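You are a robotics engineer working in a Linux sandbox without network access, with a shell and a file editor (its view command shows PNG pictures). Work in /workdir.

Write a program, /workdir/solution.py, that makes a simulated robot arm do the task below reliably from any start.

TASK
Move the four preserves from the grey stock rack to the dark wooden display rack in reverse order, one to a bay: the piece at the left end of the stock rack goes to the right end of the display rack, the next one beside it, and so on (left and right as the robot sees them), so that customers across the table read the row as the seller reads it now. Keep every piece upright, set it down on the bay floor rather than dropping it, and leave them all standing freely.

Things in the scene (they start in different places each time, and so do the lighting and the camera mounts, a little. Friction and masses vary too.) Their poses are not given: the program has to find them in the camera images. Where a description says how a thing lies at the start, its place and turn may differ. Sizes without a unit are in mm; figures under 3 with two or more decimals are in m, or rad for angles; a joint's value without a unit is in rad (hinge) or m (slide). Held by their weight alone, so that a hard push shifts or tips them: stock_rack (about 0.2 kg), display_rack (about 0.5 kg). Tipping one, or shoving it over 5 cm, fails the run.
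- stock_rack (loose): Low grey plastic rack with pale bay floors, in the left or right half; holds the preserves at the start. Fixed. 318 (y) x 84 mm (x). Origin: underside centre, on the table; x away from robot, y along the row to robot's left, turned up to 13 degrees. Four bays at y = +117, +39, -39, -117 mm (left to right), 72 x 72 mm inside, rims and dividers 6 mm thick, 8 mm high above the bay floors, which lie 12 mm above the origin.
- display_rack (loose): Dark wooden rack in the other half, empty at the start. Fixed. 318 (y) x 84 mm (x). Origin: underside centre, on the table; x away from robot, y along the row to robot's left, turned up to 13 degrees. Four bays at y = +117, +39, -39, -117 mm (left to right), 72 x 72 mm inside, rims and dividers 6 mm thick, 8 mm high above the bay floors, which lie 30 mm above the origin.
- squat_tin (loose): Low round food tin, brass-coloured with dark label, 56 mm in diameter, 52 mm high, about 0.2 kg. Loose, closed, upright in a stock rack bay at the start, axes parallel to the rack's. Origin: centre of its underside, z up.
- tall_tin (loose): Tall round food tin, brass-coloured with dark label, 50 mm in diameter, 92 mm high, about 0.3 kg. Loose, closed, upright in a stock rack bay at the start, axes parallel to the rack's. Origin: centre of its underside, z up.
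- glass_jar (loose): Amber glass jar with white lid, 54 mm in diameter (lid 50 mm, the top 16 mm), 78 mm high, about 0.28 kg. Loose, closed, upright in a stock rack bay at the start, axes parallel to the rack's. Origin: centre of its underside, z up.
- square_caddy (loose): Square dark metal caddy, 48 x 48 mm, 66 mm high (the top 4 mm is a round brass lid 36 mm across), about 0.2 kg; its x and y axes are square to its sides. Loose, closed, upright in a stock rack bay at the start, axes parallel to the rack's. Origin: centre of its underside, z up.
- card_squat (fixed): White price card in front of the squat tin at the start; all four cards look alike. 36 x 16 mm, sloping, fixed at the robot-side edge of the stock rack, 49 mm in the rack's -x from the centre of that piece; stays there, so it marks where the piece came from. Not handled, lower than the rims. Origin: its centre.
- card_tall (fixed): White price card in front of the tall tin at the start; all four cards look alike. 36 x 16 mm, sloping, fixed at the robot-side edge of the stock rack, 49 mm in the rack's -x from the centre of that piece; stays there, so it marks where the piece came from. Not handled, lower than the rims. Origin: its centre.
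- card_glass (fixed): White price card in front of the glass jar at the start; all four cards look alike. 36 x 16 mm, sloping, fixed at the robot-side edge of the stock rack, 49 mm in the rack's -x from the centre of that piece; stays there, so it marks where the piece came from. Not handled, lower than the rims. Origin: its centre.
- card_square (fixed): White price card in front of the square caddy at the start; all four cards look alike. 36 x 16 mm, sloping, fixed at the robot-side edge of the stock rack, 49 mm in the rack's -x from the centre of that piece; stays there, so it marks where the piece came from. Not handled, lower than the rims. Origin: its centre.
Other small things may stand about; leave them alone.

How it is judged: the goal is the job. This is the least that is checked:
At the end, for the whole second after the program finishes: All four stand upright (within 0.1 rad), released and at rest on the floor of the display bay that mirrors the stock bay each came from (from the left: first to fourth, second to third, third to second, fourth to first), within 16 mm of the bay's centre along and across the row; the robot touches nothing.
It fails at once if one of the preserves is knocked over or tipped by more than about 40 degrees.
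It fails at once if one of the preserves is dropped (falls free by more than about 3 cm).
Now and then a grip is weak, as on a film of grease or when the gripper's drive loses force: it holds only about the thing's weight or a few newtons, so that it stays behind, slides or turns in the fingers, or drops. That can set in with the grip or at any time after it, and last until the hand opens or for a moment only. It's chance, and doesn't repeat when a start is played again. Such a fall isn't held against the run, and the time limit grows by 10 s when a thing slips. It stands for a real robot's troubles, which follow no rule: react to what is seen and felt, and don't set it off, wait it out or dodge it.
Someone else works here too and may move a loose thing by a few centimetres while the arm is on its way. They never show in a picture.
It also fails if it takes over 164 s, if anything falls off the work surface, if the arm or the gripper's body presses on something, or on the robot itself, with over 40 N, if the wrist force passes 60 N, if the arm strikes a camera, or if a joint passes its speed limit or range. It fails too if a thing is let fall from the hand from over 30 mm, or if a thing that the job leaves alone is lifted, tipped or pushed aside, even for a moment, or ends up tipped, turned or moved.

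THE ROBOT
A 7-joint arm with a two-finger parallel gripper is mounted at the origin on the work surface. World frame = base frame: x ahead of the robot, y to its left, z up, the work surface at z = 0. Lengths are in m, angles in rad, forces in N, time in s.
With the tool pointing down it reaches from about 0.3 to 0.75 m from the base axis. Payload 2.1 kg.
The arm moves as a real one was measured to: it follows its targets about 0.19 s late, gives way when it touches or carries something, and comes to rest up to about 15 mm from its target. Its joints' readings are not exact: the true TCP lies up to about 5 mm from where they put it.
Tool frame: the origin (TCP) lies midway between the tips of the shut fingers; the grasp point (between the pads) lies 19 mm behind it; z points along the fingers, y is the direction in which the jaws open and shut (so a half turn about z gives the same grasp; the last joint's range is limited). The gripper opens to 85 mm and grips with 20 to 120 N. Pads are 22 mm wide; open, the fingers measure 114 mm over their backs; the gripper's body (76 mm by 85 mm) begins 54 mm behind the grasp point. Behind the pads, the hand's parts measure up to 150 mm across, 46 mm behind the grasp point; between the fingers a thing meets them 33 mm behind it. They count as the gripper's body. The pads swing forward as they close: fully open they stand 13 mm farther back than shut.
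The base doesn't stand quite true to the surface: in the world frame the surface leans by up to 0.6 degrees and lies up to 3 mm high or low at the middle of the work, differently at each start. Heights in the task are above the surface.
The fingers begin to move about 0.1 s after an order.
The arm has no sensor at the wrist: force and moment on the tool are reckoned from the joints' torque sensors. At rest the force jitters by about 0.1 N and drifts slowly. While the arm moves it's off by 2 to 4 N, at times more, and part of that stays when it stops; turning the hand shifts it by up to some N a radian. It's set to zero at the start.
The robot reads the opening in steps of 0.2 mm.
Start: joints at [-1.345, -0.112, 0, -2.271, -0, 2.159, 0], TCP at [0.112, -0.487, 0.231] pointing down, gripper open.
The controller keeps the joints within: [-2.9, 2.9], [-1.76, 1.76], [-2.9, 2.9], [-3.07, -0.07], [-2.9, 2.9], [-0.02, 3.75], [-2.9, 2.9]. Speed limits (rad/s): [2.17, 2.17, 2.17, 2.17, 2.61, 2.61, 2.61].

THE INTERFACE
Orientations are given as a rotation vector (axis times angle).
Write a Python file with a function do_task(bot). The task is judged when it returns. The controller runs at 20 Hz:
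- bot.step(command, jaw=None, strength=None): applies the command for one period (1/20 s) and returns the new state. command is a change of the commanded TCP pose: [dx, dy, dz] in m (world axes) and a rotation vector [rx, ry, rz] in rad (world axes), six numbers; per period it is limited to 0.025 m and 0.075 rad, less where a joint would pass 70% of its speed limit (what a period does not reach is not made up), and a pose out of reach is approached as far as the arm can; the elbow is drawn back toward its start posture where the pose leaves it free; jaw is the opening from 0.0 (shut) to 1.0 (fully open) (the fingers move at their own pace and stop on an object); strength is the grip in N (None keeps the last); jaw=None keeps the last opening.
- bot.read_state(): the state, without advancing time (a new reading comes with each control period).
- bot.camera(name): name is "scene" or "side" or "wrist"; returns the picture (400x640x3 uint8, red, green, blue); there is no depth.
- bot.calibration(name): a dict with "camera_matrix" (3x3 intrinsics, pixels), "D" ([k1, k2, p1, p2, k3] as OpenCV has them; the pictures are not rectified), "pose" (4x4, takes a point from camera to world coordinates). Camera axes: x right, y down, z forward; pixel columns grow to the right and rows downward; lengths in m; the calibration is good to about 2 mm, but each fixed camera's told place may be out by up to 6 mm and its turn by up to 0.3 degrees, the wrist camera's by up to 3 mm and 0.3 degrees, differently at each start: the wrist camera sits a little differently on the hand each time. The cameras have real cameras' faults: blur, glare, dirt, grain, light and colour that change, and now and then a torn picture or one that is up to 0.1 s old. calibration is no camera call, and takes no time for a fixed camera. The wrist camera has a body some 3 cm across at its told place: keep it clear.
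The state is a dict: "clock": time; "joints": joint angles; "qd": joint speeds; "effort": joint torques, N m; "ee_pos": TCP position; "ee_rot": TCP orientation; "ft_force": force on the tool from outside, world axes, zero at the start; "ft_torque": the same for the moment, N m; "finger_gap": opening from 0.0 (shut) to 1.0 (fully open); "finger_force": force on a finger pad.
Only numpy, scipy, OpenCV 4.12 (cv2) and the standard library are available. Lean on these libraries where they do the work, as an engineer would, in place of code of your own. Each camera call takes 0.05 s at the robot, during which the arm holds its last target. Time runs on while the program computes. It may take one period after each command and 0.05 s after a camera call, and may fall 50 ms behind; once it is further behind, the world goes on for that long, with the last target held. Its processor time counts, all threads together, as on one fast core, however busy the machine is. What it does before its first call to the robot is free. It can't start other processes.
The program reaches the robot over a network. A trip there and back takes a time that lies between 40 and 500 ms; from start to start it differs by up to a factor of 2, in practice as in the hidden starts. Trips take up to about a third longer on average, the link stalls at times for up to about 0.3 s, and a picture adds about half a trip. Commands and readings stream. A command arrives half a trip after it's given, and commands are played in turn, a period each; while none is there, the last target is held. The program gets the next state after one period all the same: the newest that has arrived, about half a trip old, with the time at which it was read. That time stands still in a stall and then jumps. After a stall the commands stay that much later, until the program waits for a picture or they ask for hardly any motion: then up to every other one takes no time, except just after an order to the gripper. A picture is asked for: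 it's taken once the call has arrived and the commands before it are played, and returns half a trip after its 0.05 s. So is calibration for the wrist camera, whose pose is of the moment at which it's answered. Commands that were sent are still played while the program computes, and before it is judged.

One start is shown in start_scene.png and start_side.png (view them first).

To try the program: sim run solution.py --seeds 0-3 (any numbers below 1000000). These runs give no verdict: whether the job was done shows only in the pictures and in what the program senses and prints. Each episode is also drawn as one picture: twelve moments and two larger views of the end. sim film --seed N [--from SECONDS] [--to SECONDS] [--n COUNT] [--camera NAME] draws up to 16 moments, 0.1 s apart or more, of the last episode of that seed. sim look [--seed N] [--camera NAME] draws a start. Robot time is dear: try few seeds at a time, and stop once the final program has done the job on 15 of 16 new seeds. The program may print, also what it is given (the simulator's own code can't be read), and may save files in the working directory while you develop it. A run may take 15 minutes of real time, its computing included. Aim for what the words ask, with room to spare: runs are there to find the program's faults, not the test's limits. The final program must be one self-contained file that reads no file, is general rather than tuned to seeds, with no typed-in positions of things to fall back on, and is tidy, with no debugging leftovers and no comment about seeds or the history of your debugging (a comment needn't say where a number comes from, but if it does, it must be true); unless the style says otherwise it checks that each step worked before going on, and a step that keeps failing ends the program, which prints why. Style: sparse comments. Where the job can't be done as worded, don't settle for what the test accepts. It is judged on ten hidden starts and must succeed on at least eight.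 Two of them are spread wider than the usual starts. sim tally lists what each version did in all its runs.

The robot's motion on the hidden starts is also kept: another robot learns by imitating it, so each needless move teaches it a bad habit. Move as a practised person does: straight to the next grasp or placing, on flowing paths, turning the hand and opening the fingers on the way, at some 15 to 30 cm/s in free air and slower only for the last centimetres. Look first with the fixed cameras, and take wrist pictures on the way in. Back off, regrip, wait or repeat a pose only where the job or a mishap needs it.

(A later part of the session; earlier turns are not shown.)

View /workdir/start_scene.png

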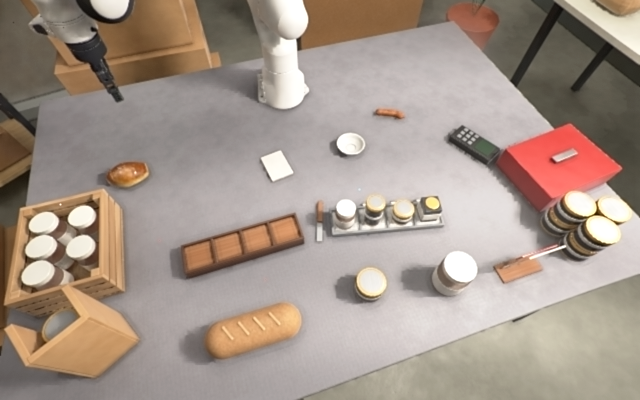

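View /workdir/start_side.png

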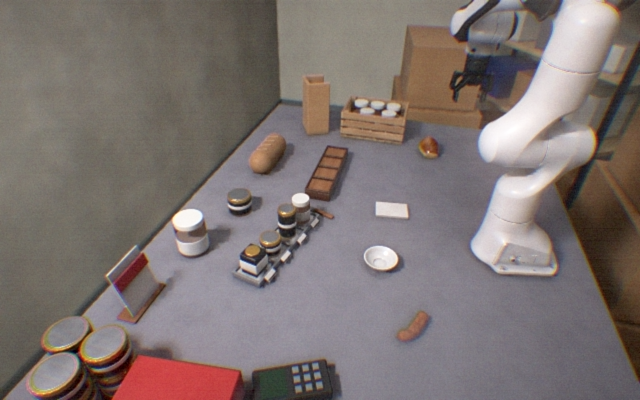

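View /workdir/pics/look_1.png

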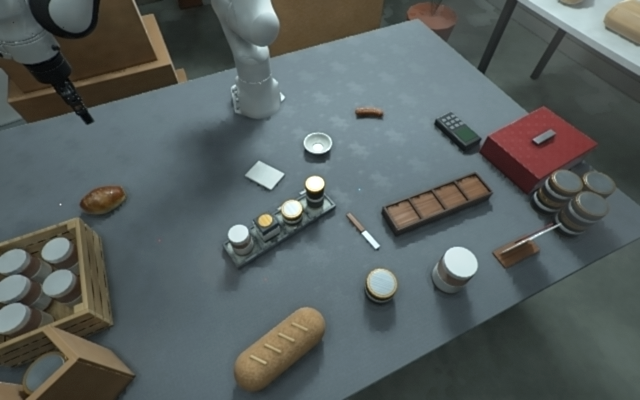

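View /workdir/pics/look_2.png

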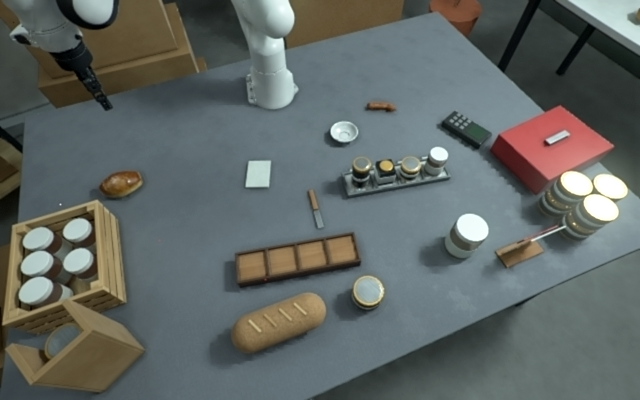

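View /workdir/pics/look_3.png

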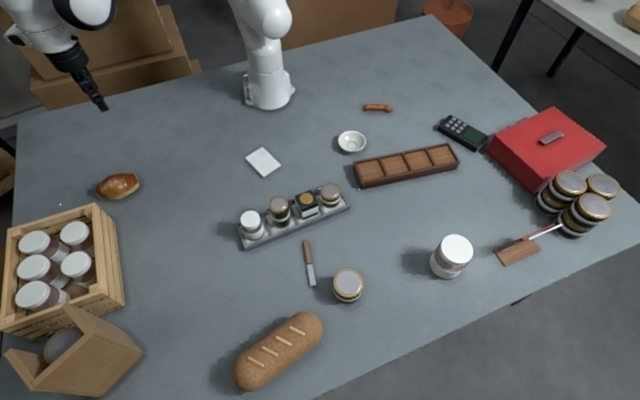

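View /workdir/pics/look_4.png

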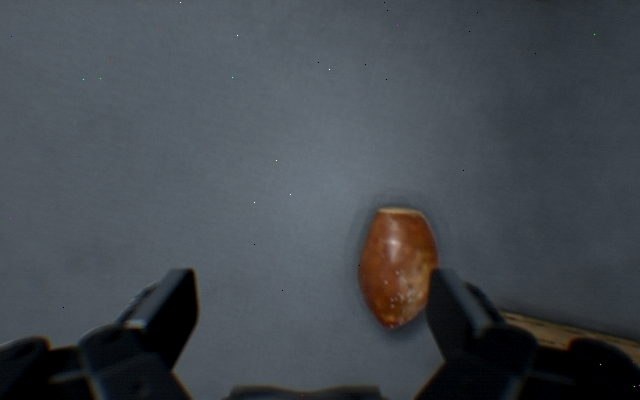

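```bash
cd /workdir; rm data/*; cat > grab.py <<'E'
import numpy as np, pickle, time, os
def do_task(bot):
    d={}
    for n in ("scene","side"):
        d[n]=bot.camera(n); d[n+"_cal"]=bot.calibration(n)
    print(bot.read_state()["clock"])
    pickle.dump(d,open("data/new_%d.pkl"%time.time_ns(),"wb"))
E
for s in $(seq 0 23); do sim run grab.py --seeds $s | head -1; mv data/new_* data/s$s.pkl; done
cat > rect.py <<'E'
import numpy as np, cv2, pickle
def proj(P,cal):
    T=cal['pose'];c=(P-T[:3,3])@T[:3,:3]
    return cv2.projectPoints(c.reshape(-1,3),np.zeros(3),np.zeros(3),cal['camera_matrix'],cal['D'])[0].reshape(P.shape[:-1]+(2,))
def rect(im,cal,z,res=.002):
    X,Y=np.meshgrid(np.arange(.75,.25,-res),np.arange(.5,-.5,-res),indexing='ij')
    uv=proj(np.stack([X,Y,X*0+z],-1),cal).astype('f4')
    return cv2.remap(im,uv[...,0],uv[...,1],cv2.INTER_CUBIC)
if __name__=="__main__":
  for k in range(2):
    ims=[]
    for s in range(k*12,k*12+12):
        d=pickle.load(open(f'data/s{s}.pkl','rb'))
        ims.append(rect(d['scene'],d['scene_cal'],.03))
    cv2.imwrite(f'r{k}.png',np.vstack([np.hstack(ims[i:i+3]) for i in range(0,12,3)])[...,::-1])
E
python3 rect.py
```

View /workdir/r0.png

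View /workdir/r1.png

```text
seed 0: ran (1.87 s)
seed 1: ran (1.88 s)
seed 2: ran (2.03 s)
seed 3: ran (1.82 s)
seed 4: ran (1.8 s)
seed 5: ran (1.79 s)
seed 6: ran (1.84 s)
seed 7: ran (1.78 s)
seed 8: ran (2.01 s)
seed 9: ran (2.07 s)
seed 10: ran (1.9 s)
seed 11: ran (1.88 s)
seed 12: ran (1.84 s)
seed 13: ran (2.02 s)
seed 14: ran (2.11 s)
seed 15: ran (1.77 s)
seed 16: ran (1.8 s)
seed 17: ran (1.76 s)
seed 18: ran (2.08 s)
seed 19: ran (2.0 s)
seed 20: ran (1.77 s)
seed 21: ran (2.03 s)
seed 22: ran (1.92 s)
seed 23: ran (2.06 s)
```

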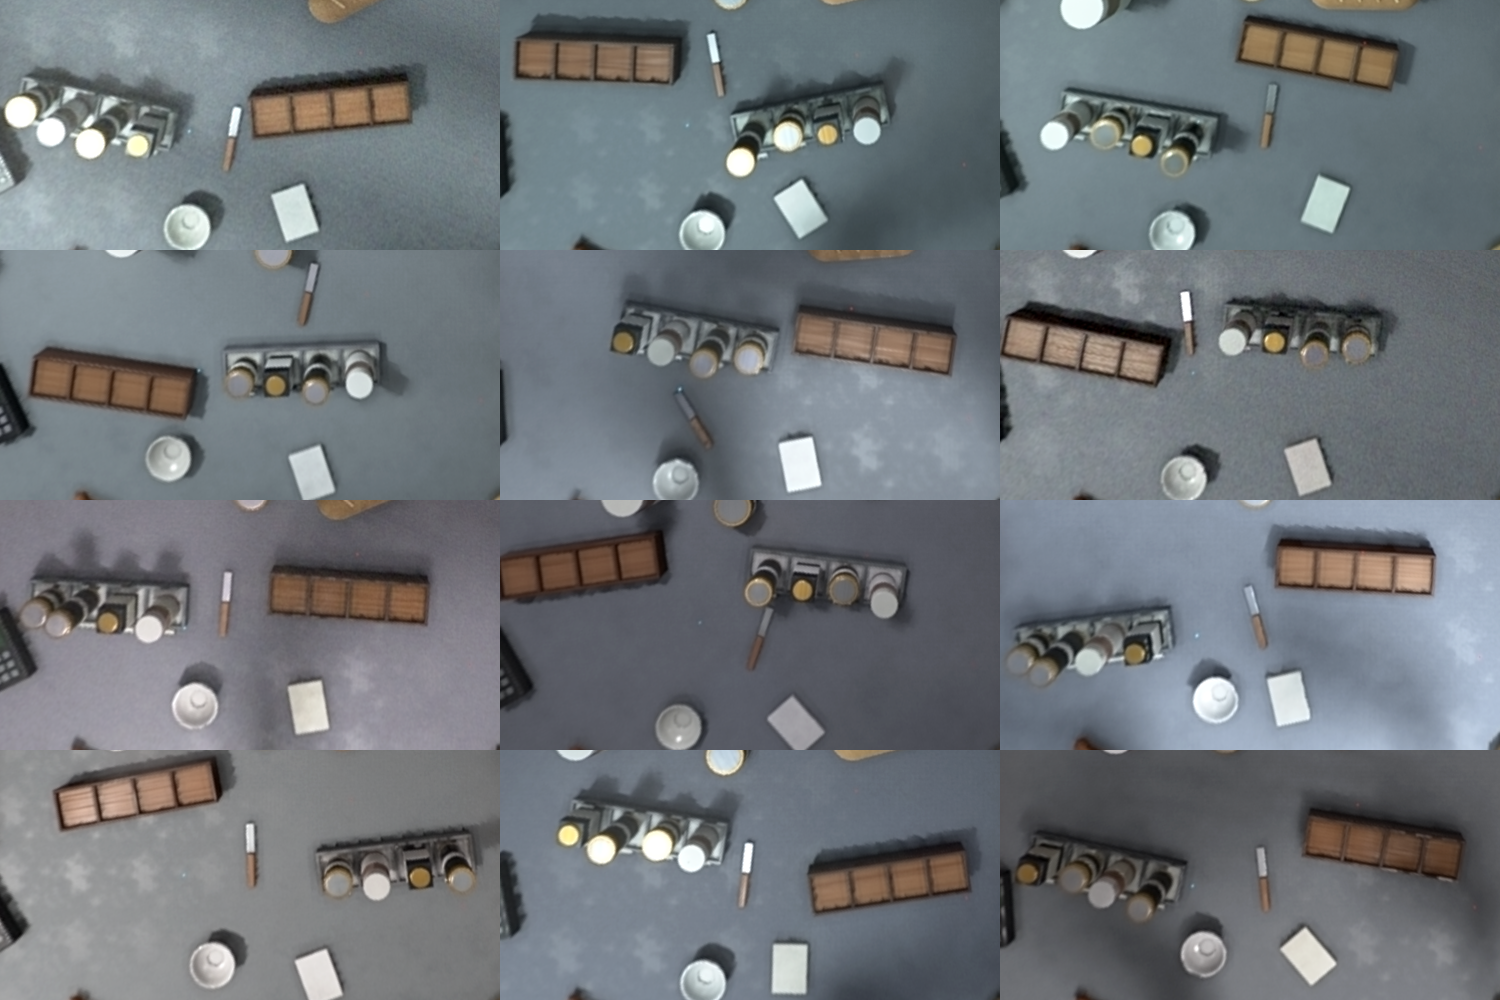

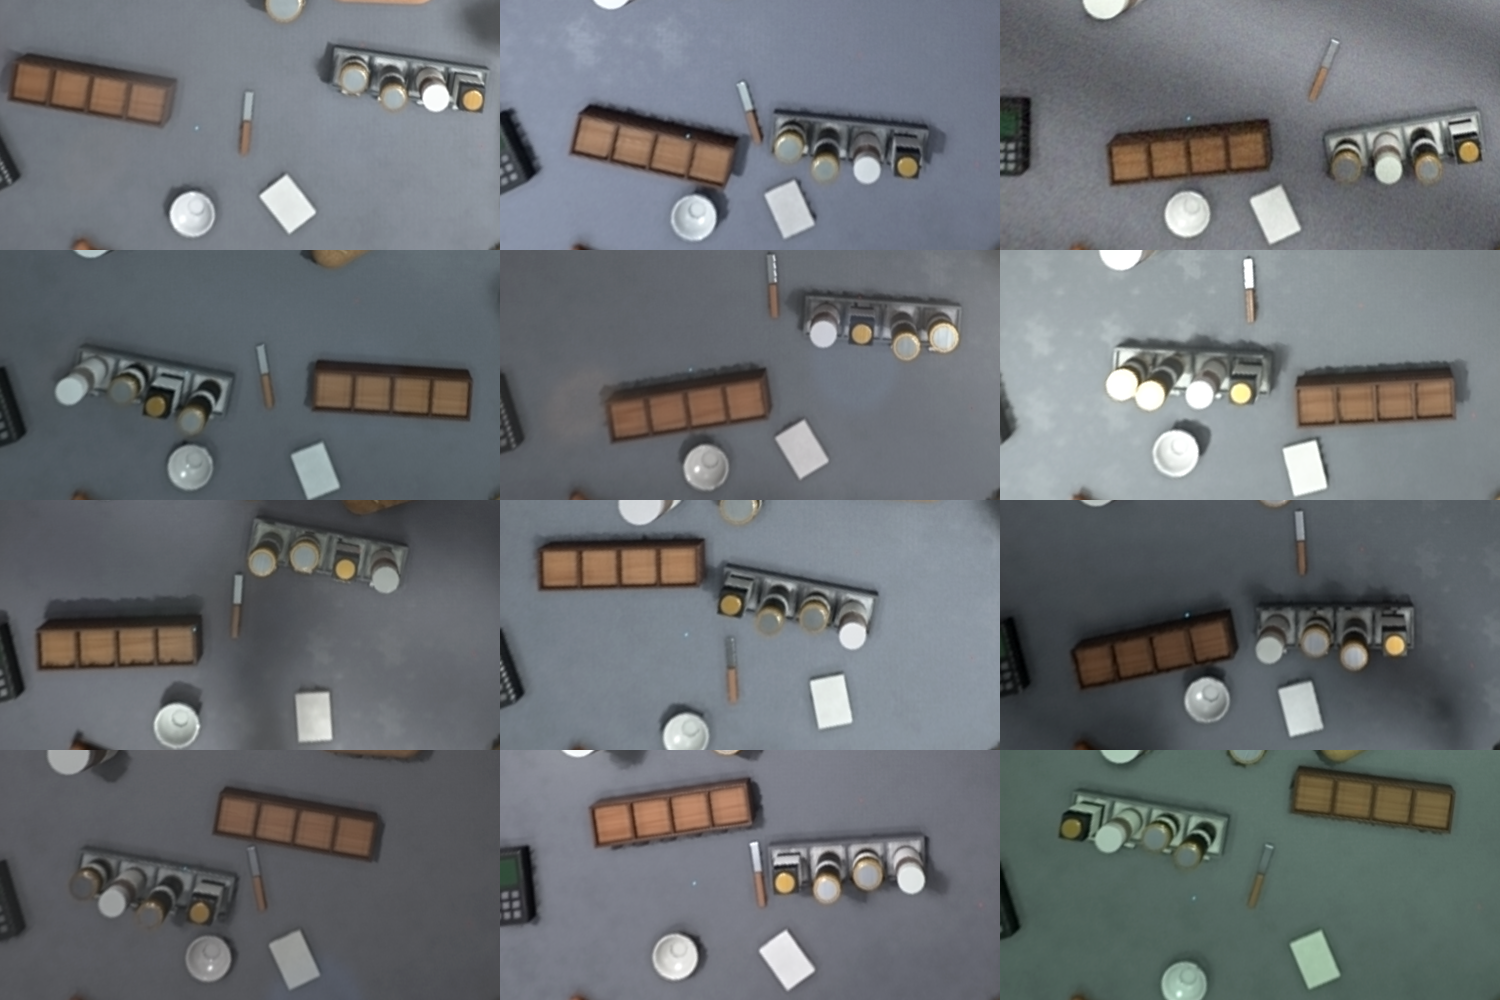

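```bash
cd /workdir; cat > zoom.py <<'E'
from rect import *
rows=[]
for s,(x,y) in {0:(.52,.3),3:(.52,-.1),10:(.6,.2),12:(.6,-.32),20:(.5,-.17)}.items():
    d=pickle.load(open(f'data/s{s}.pkl','rb'));r=[]
    for n in('scene','side'):
        u,v=proj(np.array([[x,y,.04]]),d[n+'_cal'])[0]
        r.append(cv2.resize(cv2.getRectSubPix(d[n],(180,130),(u,v)),None,fx=4,fy=4,interpolation=cv2.INTER_CUBIC))
    rows.append(np.hstack(r))
cv2.imwrite('z.png',np.vstack(rows[:3])[...,::-1])
cv2.imwrite('z2.png',np.vstack(rows[3:])[...,::-1])
E
python3 zoom.py
```

View /workdir/z.png

View /workdir/z2.png

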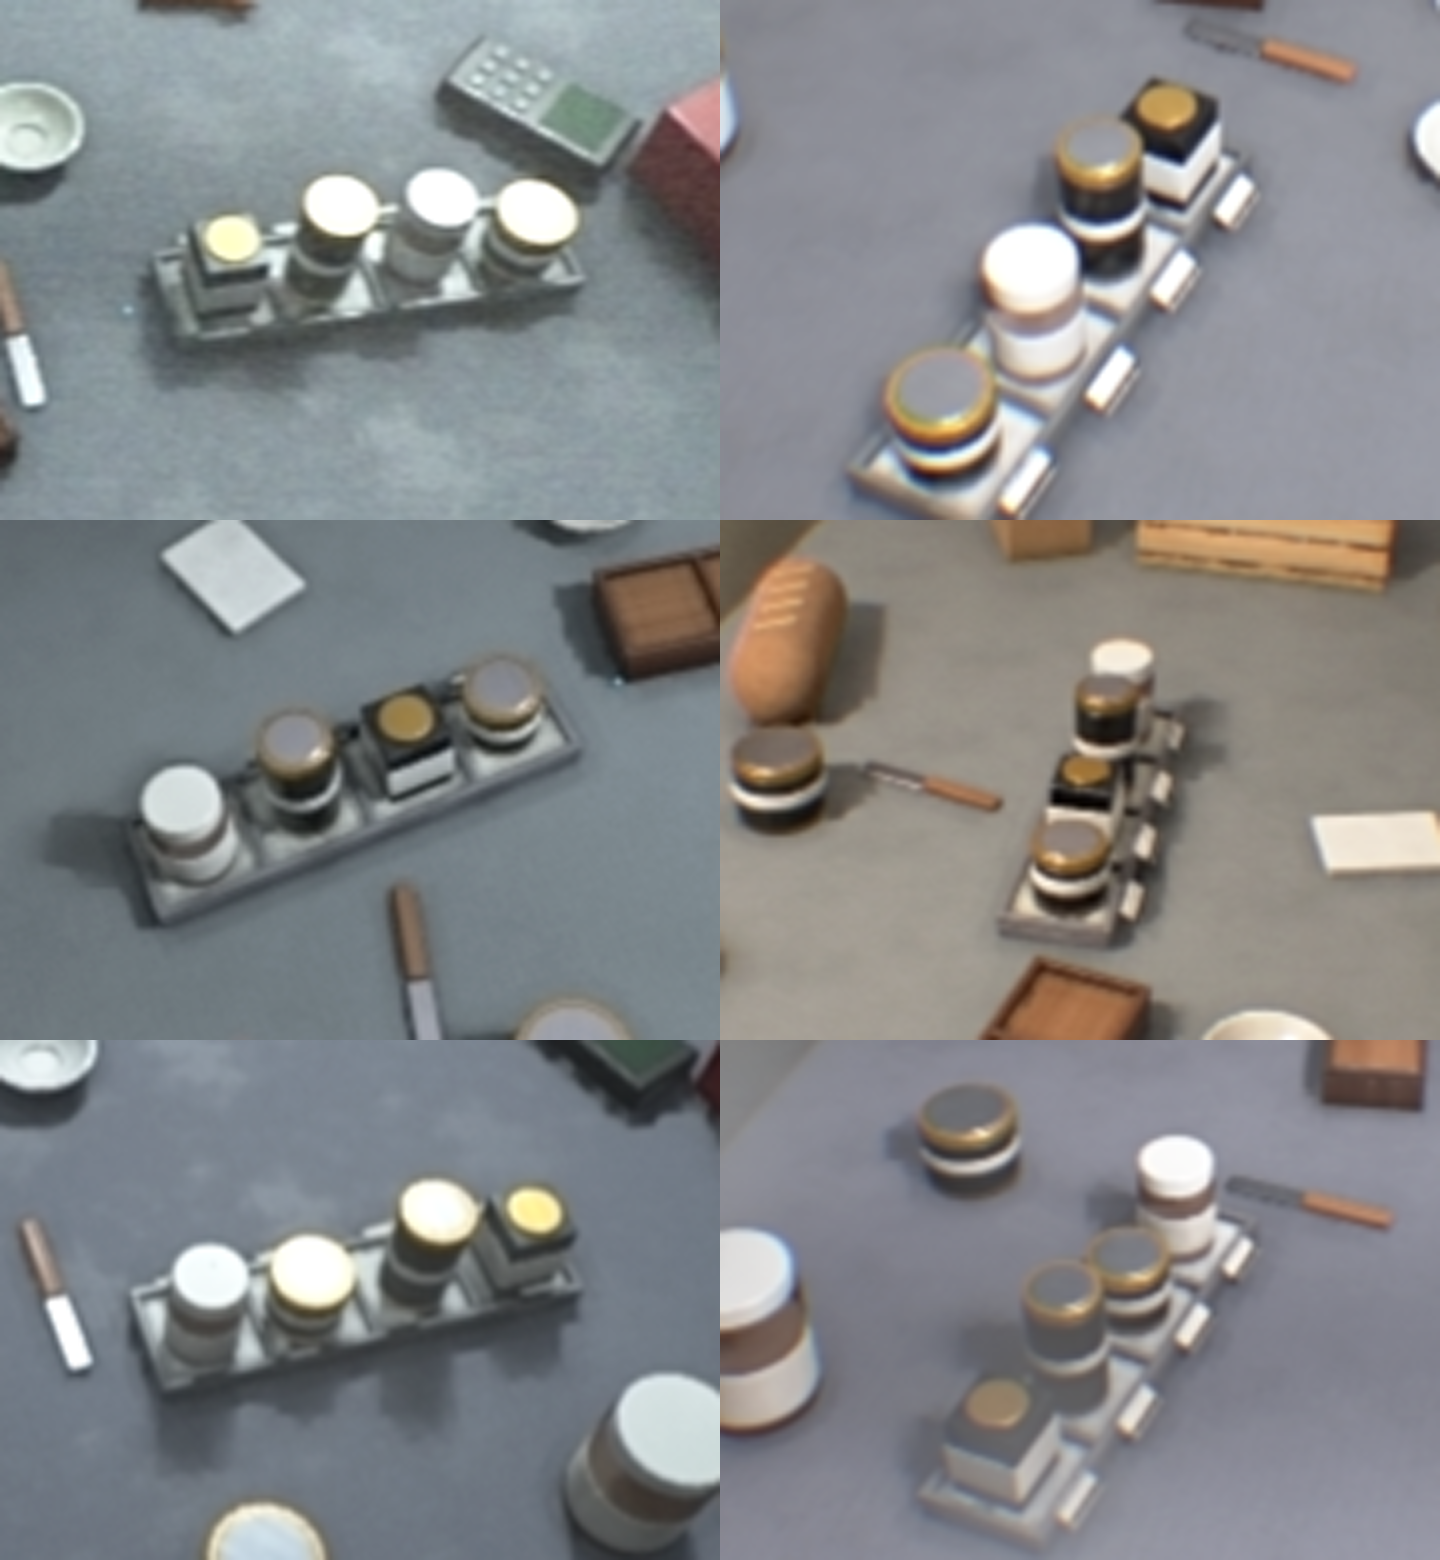

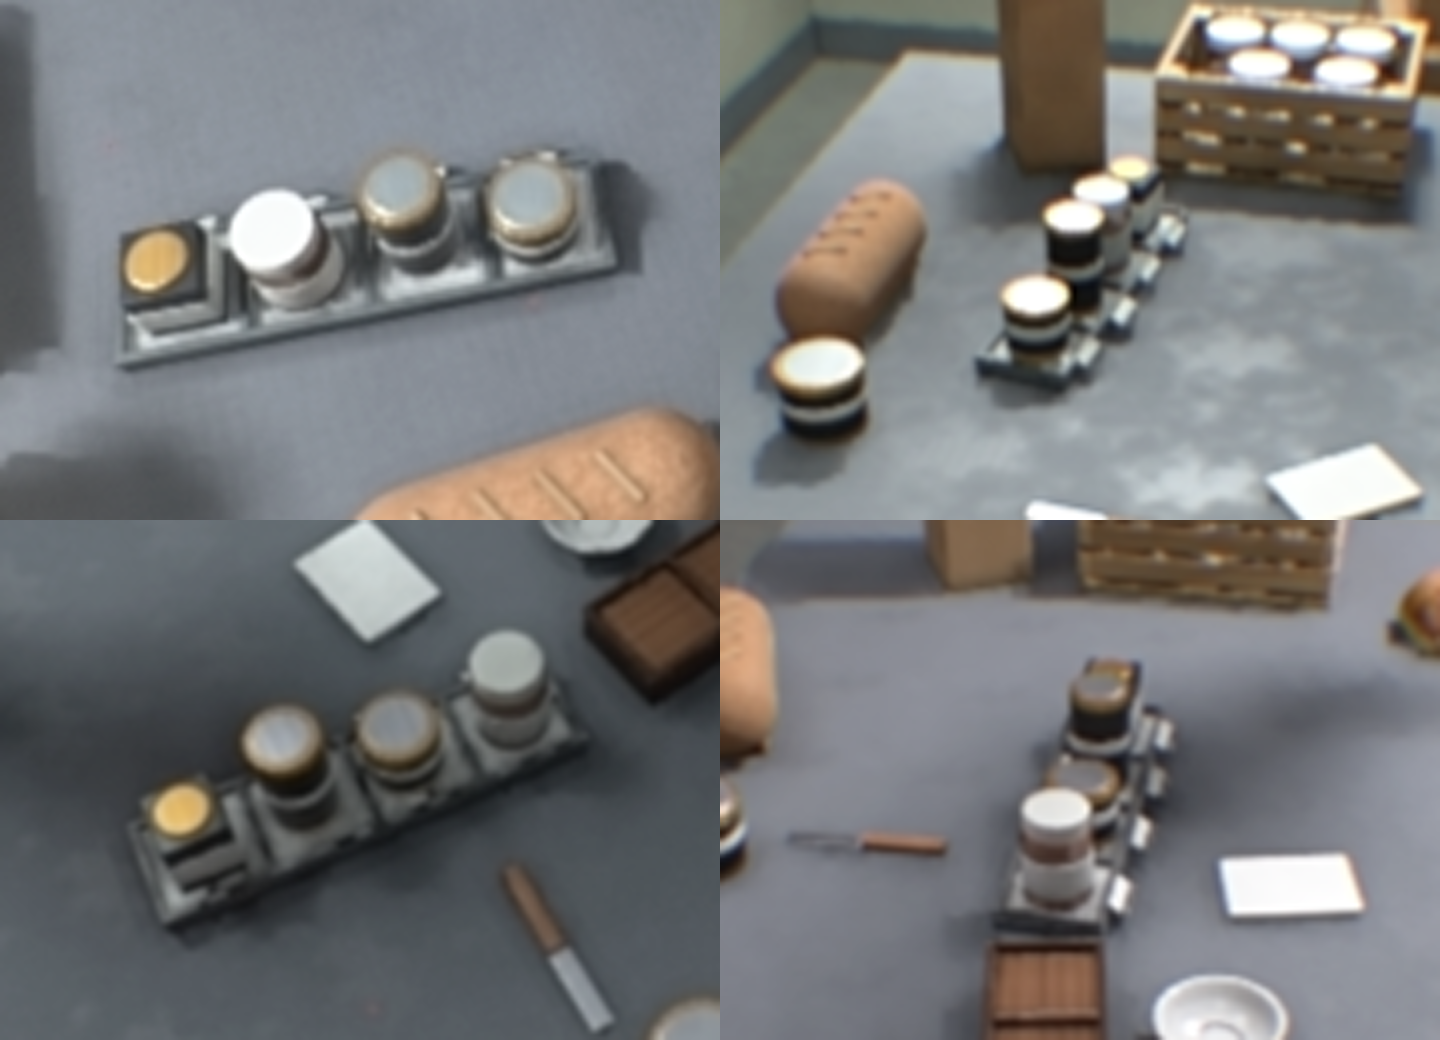

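```bash
cd /workdir; cat > probe.py <<'E'
import numpy as np, pickle
from scipy.spatial.transform import Rotation as R
def down(yaw): return R.from_euler('z',yaw-np.pi/2)*R.from_euler('x',np.pi)
def do_task(bot):
    log=[];pics=[]
    s=bot.read_state(); cur=[s['ee_pos'].copy(),R.from_rotvec(s['ee_rot'])]
    def step(p,r,**k):
        s=bot.step(np.r_[p-cur[0],(r*cur[1].inv()).as_rotvec()],**k); cur[:]=[p,r]; log.append((p,r.as_rotvec(),s)); return s
    def go(p,yaw,v=.25,**k):
        p=np.array(p);p0,r0=cur;n=max(8,int(np.linalg.norm(p-p0)/v*1.5*20));rv=(down(yaw)*r0.inv()).as_rotvec()
        for i in range(1,n+1):
            u=i/n;u=u*u*(3-2*u);step(p0+u*(p-p0),R.from_rotvec(u*rv)*r0,**k)
    def wait(n,**k):
        for i in range(n): s=step(*cur,**k)
        print(np.round(s['clock'],2),'cmd',cur[0].round(4),'err',((s['ee_pos']-cur[0])*1e3).round(1),np.degrees((R.from_rotvec(s['ee_rot'])*cur[1].inv()).as_rotvec()).round(2),'F',s['ft_force'].round(1),round(s['finger_gap']*85,1),round(s['finger_force'],1),s['joints'].round(2))
    def pic(n='wrist'):
        s0=bot.read_state();im=bot.camera(n);s1=bot.read_state();c=bot.calibration(n);s2=bot.read_state();pics.append((n,im,c,s0,s1,s2,len(log)));print('pic',s0['clock'],s1['clock'],s2['clock'])
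    pic()
    go([.516,-.143,.22],.03);pic();wait(15);pic()
    go([.516,-.143,.15],.03);wait(15);pic()
    go([.512,.013,.15],.03);wait(15);pic();pic('scene');pic('side')
    go([.512,.013,.10],.03);wait(15);pic()
    go([.512,.013,.15],.03)
    go([.47,.156,.18],-.13);wait(15);pic()
    go([.499,.388,.15],-.13);wait(15);pic();pic('scene');pic('side')
    go([.502,.388,.15],-.13);wait(10)
    go([.505,.388,.15],-.13);wait(10)
    go([.502,.388,.15],-.13);wait(10)
    go([.502,.385,.15],-.13);wait(10)
    go([.502,.385,.147],-.13);wait(10)
    wait(20,jaw=0.);pic();wait(20,jaw=.62);pic()
    pickle.dump((log,pics),open('data/probe.pkl','wb'))
E
sim run probe.py --seeds 3
python3 - <<'E'
import pickle,cv2,numpy as np
log,pics=pickle.load(open('/workdir/data/probe.pkl','rb'))
ims=[p[1] for p in pics[2:]];ims+=[ims[0]*0]*(12-len(ims))
cv2.imwrite('/workdir/z.png',np.vstack([np.hstack(ims[i:i+3]) for i in range(0,12,3)])[...,::-1])
for p,r,s in log[:100:2]+log[-40:]: print(round(s['clock'],3),p.round(3),s['ee_pos'].round(3),s['ft_force'].round(1),round(s['finger_gap']*85,1))
E
```

View /workdir/z.png

```text
seed 3: ran (25.07 s)
  peaks (forces smoothed over 0.04 s; joint_speed as a share of its limit): {'wrist_N': 1.95, 'joint_speed': 0.28}; upsets: ['display_rack was moved 25 mm at 9.7 s']
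  printed:
    pic 0.0 0.1917 0.3333
    pic 3.4833 3.75 3.8917
    4.64 cmd [ 0.516 -0.143  0.22 ] err [-4.9  2.9 -2.2] [0.51 0.06 0.28] F [-1.2 -0.1 -0.4] 84.9 0.0 [-0.61 -0.01  0.34 -2.18  0.01  2.17  1.26]
    pic 4.6417 4.9083 5.0417
    6.2 cmd [ 0.516 -0.143  0.15 ] err [-4.   2.9 -5.9] [0.97 1.13 0.34] F [-0.2  0.5 -0.8] 84.9 0.0 [-0.5   0.12  0.23 -2.23 -0.02  2.33  1.28]
    pic 6.2 6.475 6.6167
    8.27 cmd [0.512 0.013 0.15 ] err [-0.3 -0.9 -4.3] [-0.03  1.51  0.52] F [ 0.4 -1.1 -1.6] 84.9 0.0 [-0.22  0.07  0.24 -2.3  -0.02  2.33  1.57]
    pic 8.2667 8.6083 8.75
    pic 8.75 9.0083 9.0083
    pic 9.0083 9.2667 9.2667
    10.42 cmd [0.512 0.013 0.1  ] err [-5.7  0.7 -3.6] [0.48 1.33 0.26] F [-0.7 -1.  -1.3] 84.9 0.0 [-0.13  0.14  0.16 -2.35 -0.02  2.47  1.57]
    pic 10.4167 10.6917 10.8333
    12.88 cmd [0.47  0.156 0.18 ] err [ 5.9 -2.8 -5.4] [-0.73 -0.19  0.75] F [-0.9 -0.1 -1.2] 84.9 0.0 [ 0.12 -0.03  0.19 -2.34 -0.01  2.31  2.01]
    pic 12.8833 13.1583 13.3
    15.45 cmd [0.499 0.388 0.15 ] err [-2.2 -2.9 -3.5] [0.49 0.03 0.14] F [ 0.  -1.3 -1.2] 84.9 0.0 [ 0.49  0.36  0.18 -1.89 -0.07  2.24  2.4 ]
    pic 15.45 15.7167 15.8667
    pic 15.8667 16.125 16.125
    pic 16.125 16.375 16.375
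    17.27 cmd [0.502 0.388 0.15 ] err [-1.1 -5.3 -2.6] [-0.27 -0.63  0.03] F [ 0.5 -0.  -0.9] 84.9 0.0 [ 0.54  0.36  0.13 -1.88 -0.07  2.24  2.4 ]
    18.18 cmd [0.505 0.388 0.15 ] err [-0.9 -5.6 -2.8] [-0.47 -0.78 -0.46] F [ 0.4 -0.9 -0.7] 84.9 0.0 [ 0.57  0.37  0.09 -1.87 -0.06  2.24  2.4 ]
    19.08 cmd [0.502 0.388 0.15 ] err [ 0.7 -3.8 -3.1] [-0.49 -0.75 -0.54] F [ 0.7 -0.6 -1.3] 84.9 0.0 [ 0.59  0.37  0.07 -1.87 -0.05  2.24  2.4 ]
    19.98 cmd [0.502 0.385 0.15 ] err [ 2.3 -3.1 -3.3] [-0.51 -0.72 -0.56] F [ 0.7  0.1 -0.2] 84.9 0.0 [ 0.6   0.37  0.05 -1.87 -0.04  2.24  2.39]
    20.88 cmd [0.502 0.385 0.147] err [ 1.8 -3.1 -1.5] [-0.59 -0.64 -0.54] F [-0.  -0.5 -0.6] 84.9 0.0 [ 0.61  0.37  0.04 -1.87 -0.04  2.24  2.39]
    21.87 cmd [0.502 0.385 0.147] err [ 1.8 -3.1 -1.6] [-0.59 -0.63 -0.54] F [-0.  -0.8 -0.5] 0.0 0.0 [ 0.62  0.37  0.03 -1.87 -0.03  2.24  2.39]
    pic 21.8667 22.15 22.2833
    23.28 cmd [0.502 0.385 0.147] err [ 1.8 -3.1 -1.6] [-0.6  -0.63 -0.54] F [ 0.5 -0.4 -0.5] 52.7 0.0 [ 0.63  0.37  0.03 -1.87 -0.03  2.24  2.38]
    pic 23.275 23.5583 23.7
seed 3 drawn, picture: /workdir/pics/film_27_3.png
1 run
0.383 [ 0.112 -0.486  0.23 ] [ 0.112 -0.486  0.23 ] [-0.2  0.2  0.2] 84.9
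0.475 [ 0.114 -0.484  0.23 ] [ 0.112 -0.486  0.23 ] [ 0.1 -0.1  0.2] 84.9
0.583 [ 0.119 -0.48   0.23 ] [ 0.112 -0.486  0.23 ] [-0.3 -0.1  0.2] 84.9
0.683 [ 0.126 -0.475  0.23 ] [ 0.112 -0.486  0.23 ] [-0.1 -0.3  0.3] 84.9
0.783 [ 0.134 -0.467  0.23 ] [ 0.112 -0.486  0.23 ] [-0.6 -0.1 -0.6] 84.9
0.883 [ 0.144 -0.459  0.23 ] [ 0.115 -0.484  0.229] [-1.  -1.6 -1.4] 84.9
0.975 [ 0.156 -0.449  0.229] [ 0.12  -0.481  0.227] [-0.9 -0.8 -1.4] 84.9
1.075 [ 0.17  -0.437  0.229] [ 0.129 -0.476  0.226] [-1.3 -1.  -1.1] 84.9
1.183 [ 0.184 -0.425  0.229] [ 0.14  -0.467  0.225] [-1.7 -1.8 -1.3] 84.9
1.275 [ 0.2   -0.411  0.228] [ 0.15  -0.459  0.224] [-0.9 -0.2 -1.5] 84.9
1.383 [ 0.217 -0.397  0.228] [ 0.164 -0.447  0.225] [-0.1 -1.7 -0.7] 84.9
1.483 [ 0.234 -0.382  0.227] [ 0.179 -0.435  0.225] [ 0.1 -1.1 -2. ] 84.9
1.583 [ 0.252 -0.367  0.227] [ 0.194 -0.421  0.225] [-1.3 -0.3 -0.4] 84.9
1.675 [ 0.271 -0.351  0.226] [ 0.21  -0.408  0.225] [-1.4 -0.8 -1.1] 84.9
1.783 [ 0.29  -0.335  0.226] [ 0.229 -0.392  0.224] [-0.7 -0.8 -1.8] 84.9
1.883 [ 0.309 -0.319  0.225] [ 0.246 -0.376  0.224] [-1.2 -1.3 -2.1] 84.9
1.983 [ 0.328 -0.302  0.225] [ 0.265 -0.359  0.224] [ 0.1 -0.6 -1.8] 84.9
2.083 [ 0.347 -0.286  0.224] [ 0.284 -0.343  0.223] [-0.7 -0.7 -1.4] 84.9
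2.175 [ 0.366 -0.27   0.224] [ 0.301 -0.327  0.223] [-1.  -0.9 -1.5] 84.9
2.283 [ 0.385 -0.255  0.223] [ 0.32  -0.309  0.223] [-1.2 -1.3 -0.6] 84.9
2.383 [ 0.403 -0.239  0.223] [ 0.337 -0.292  0.222] [ 0.1 -1.4 -0.7] 84.9
2.483 [ 0.42  -0.225  0.222] [ 0.354 -0.274  0.222] [-0.9 -2.1 -2.3] 84.9
2.583 [ 0.436 -0.211  0.222] [ 0.37  -0.258  0.223] [-0.2 -0.1 -1.9] 84.9
2.683 [ 0.451 -0.198  0.222] [ 0.387 -0.242  0.223] [-0.8 -1.1 -1.7] 84.9
2.783 [ 0.465 -0.186  0.221] [ 0.403 -0.227  0.223] [-0.2 -1.5 -0.9] 84.9
2.883 [ 0.478 -0.176  0.221] [ 0.42  -0.212  0.223] [-0.2 -2.1 -0.6] 84.9
2.983 [ 0.489 -0.166  0.221] [ 0.436 -0.198  0.223] [ 0.1 -1.5 -1.1] 84.9
3.083 [ 0.498 -0.158  0.22 ] [ 0.45  -0.186  0.222] [-0.3 -0.6 -1.7] 84.9
3.183 [ 0.506 -0.152  0.22 ] [ 0.463 -0.175  0.221] [-0.3 -0.2 -1.1] 84.9
3.283 [ 0.511 -0.147  0.22 ] [ 0.475 -0.166  0.221] [ 0.2 -0.1 -0.8] 84.9
3.383 [ 0.515 -0.144  0.22 ] [ 0.486 -0.157  0.22 ] [-0.8 -0.7 -1.7] 84.9
3.483 [ 0.516 -0.143  0.22 ] [ 0.495 -0.15   0.22 ] [ 0.9 -0.6 -0.9] 84.9
3.992 [ 0.516 -0.143  0.22 ] [ 0.511 -0.14   0.218] [-0.1  0.2 -1.4] 84.9
4.083 [ 0.516 -0.143  0.22 ] [ 0.511 -0.14   0.218] [-0.9  0.2 -0.8] 84.9
4.192 [ 0.516 -0.143  0.22 ] [ 0.511 -0.14   0.218] [-0.6  0.2 -0.8] 84.9
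4.283 [ 0.516 -0.143  0.22 ] [ 0.511 -0.14   0.218] [-0.8  0.2 -0.7] 84.9
4.392 [ 0.516 -0.143  0.22 ] [ 0.511 -0.14   0.218] [-1.  -0.2 -0.6] 84.9
4.492 [ 0.516 -0.143  0.22 ] [ 0.511 -0.14   0.218] [-1.  -0.2 -0.2] 84.9
4.583 [ 0.516 -0.143  0.22 ] [ 0.511 -0.14   0.218] [-1.2 -0.4 -0.3] 84.9
5.092 [ 0.516 -0.143  0.217] [ 0.511 -0.14   0.218] [-0.9 -0.1 -0.6] 84.9
5.2 [ 0.516 -0.143  0.198] [ 0.511 -0.14   0.218] [-0.9 -0.  -0.9] 84.9
5.292 [ 0.516 -0.143  0.172] [ 0.511 -0.14   0.218] [-0.8  0.3 -0.9] 84.9
5.4 [ 0.516 -0.143  0.153] [ 0.511 -0.14   0.216] [-0.7 -0.5  0.2] 84.9
5.5 [ 0.516 -0.143  0.15 ] [ 0.512 -0.141  0.208] [-0.1 -1.   0.4] 84.9
5.6 [ 0.516 -0.143  0.15 ] [ 0.513 -0.141  0.189] [ 0.3 -1.4 -0.5] 84.9
5.7 [ 0.516 -0.143  0.15 ] [ 0.512 -0.141  0.166] [ 0.4  0.1 -1.8] 84.9
5.8 [ 0.516 -0.143  0.15 ] [ 0.511 -0.14   0.15 ] [ 0.2 -1.1 -2.7] 84.9
5.9 [ 0.516 -0.143  0.15 ] [ 0.511 -0.14   0.144] [-0.2 -0.4 -2.8] 84.9
6.0 [ 0.516 -0.143  0.15 ] [ 0.511 -0.14   0.144] [-0.5 -0.1 -1.6] 84.9
6.1 [ 0.516 -0.143  0.15 ] [ 0.512 -0.14   0.144] [-0.1  0.4 -1.4] 84.9
20.925 [0.502 0.385 0.147] [0.504 0.382 0.145] [ 0.2 -0.6 -0.7] 84.9
20.975 [0.502 0.385 0.147] [0.504 0.382 0.145] [-0.1 -0.5 -0.7] 84.9
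21.025 [0.502 0.385 0.147] [0.504 0.382 0.145] [-0.1 -0.4 -0.8] 84.9
21.075 [0.502 0.385 0.147] [0.504 0.382 0.145] [-0.1 -0.6 -0.7] 84.9
21.117 [0.502 0.385 0.147] [0.504 0.382 0.145] [-0.1 -0.6 -0.7] 84.9
21.167 [0.502 0.385 0.147] [0.504 0.382 0.145] [-0.1 -0.7 -0.6] 80.6
21.225 [0.502 0.385 0.147] [0.504 0.382 0.145] [-0.2 -0.5 -0.4] 72.8
21.275 [0.502 0.385 0.147] [0.504 0.382 0.145] [-0.  -0.6 -0.8] 65.9
21.317 [0.502 0.385 0.147] [0.504 0.382 0.145] [-0.1 -0.6 -0.6] 60.0
21.375 [0.502 0.385 0.147] [0.504 0.382 0.145] [-0.  -0.8 -0.6] 51.3
21.425 [0.502 0.385 0.147] [0.504 0.382 0.145] [ 0.1 -0.8 -0.4] 43.7
21.475 [0.502 0.385 0.147] [0.504 0.382 0.145] [-0.1 -0.6 -0.5] 35.9
21.525 [0.502 0.385 0.147] [0.504 0.382 0.145] [ 0.1 -0.7 -0.7] 28.2
21.575 [0.502 0.385 0.147] [0.504 0.382 0.145] [-0.  -0.5 -0.6] 20.1
21.625 [0.502 0.385 0.147] [0.504 0.382 0.145] [-0.1 -0.7 -0.5] 12.1
21.675 [0.502 0.385 0.147] [0.504 0.382 0.145] [-0.1 -0.6 -0.5] 4.6
21.717 [0.502 0.385 0.147] [0.504 0.382 0.145] [ 0.  -0.7 -0.3] 0.5
21.775 [0.502 0.385 0.147] [0.504 0.382 0.145] [-0.  -0.7 -0.4] 0.0
21.825 [0.502 0.385 0.147] [0.504 0.382 0.145] [ 0.2 -0.7 -0.4] 0.0
21.867 [0.502 0.385 0.147] [0.504 0.382 0.145] [-0.  -0.8 -0.5] 0.0
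22.333 [0.502 0.385 0.147] [0.504 0.382 0.145] [ 0.1 -0.6 -0.4] 0.0
22.383 [0.502 0.385 0.147] [0.504 0.382 0.145] [-0.  -0.6 -0.3] 0.0
22.425 [0.502 0.385 0.147] [0.504 0.382 0.145] [ 0.  -0.6 -0.5] 0.0
22.483 [0.502 0.385 0.147] [0.504 0.382 0.145] [ 0.  -0.7 -0.3] 0.0
22.533 [0.502 0.385 0.147] [0.504 0.382 0.145] [ 0.2 -0.8 -0.5] 0.5
22.583 [0.502 0.385 0.147] [0.504 0.382 0.145] [ 0.1 -0.7 -0.4] 7.1
22.633 [0.502 0.385 0.147] [0.504 0.382 0.145] [ 0.1 -0.6 -0.2] 14.4
22.683 [0.502 0.385 0.147] [0.504 0.382 0.145] [ 0.  -0.7 -0.2] 22.0
22.733 [0.502 0.385 0.147] [0.504 0.382 0.145] [ 0.  -0.7 -0.3] 29.3
22.783 [0.502 0.385 0.147] [0.504 0.382 0.145] [ 0.2 -0.7 -0.2] 36.9
22.833 [0.502 0.385 0.147] [0.504 0.382 0.145] [ 0.1 -0.6 -0.3] 44.2
22.883 [0.502 0.385 0.147] [0.504 0.382 0.145] [ 0.  -0.6 -0.2] 51.5
22.933 [0.502 0.385 0.147] [0.504 0.382 0.145] [ 0.4 -0.7 -0.4] 52.7
22.983 [0.502 0.385 0.147] [0.504 0.382 0.145] [ 0.5 -0.5 -0.3] 52.7
23.033 [0.502 0.385 0.147] [0.504 0.382 0.145] [ 0.3 -0.7 -0.3] 52.7
23.075 [0.502 0.385 0.147] [0.504 0.382 0.145] [ 0.4 -0.4 -0.4] 52.7
23.133 [0.502 0.385 0.147] [0.504 0.382 0.145] [ 0.3 -0.6 -0.5] 52.7
23.183 [0.502 0.385 0.147] [0.504 0.382 0.145] [ 0.4 -0.5 -0.1] 52.7
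23.225 [0.502 0.385 0.147] [0.504 0.382 0.145] [ 0.5 -0.4 -0.3] 52.7
23.275 [0.502 0.385 0.147] [0.504 0.382 0.145] [ 0.5 -0.4 -0.5] 52.7
```

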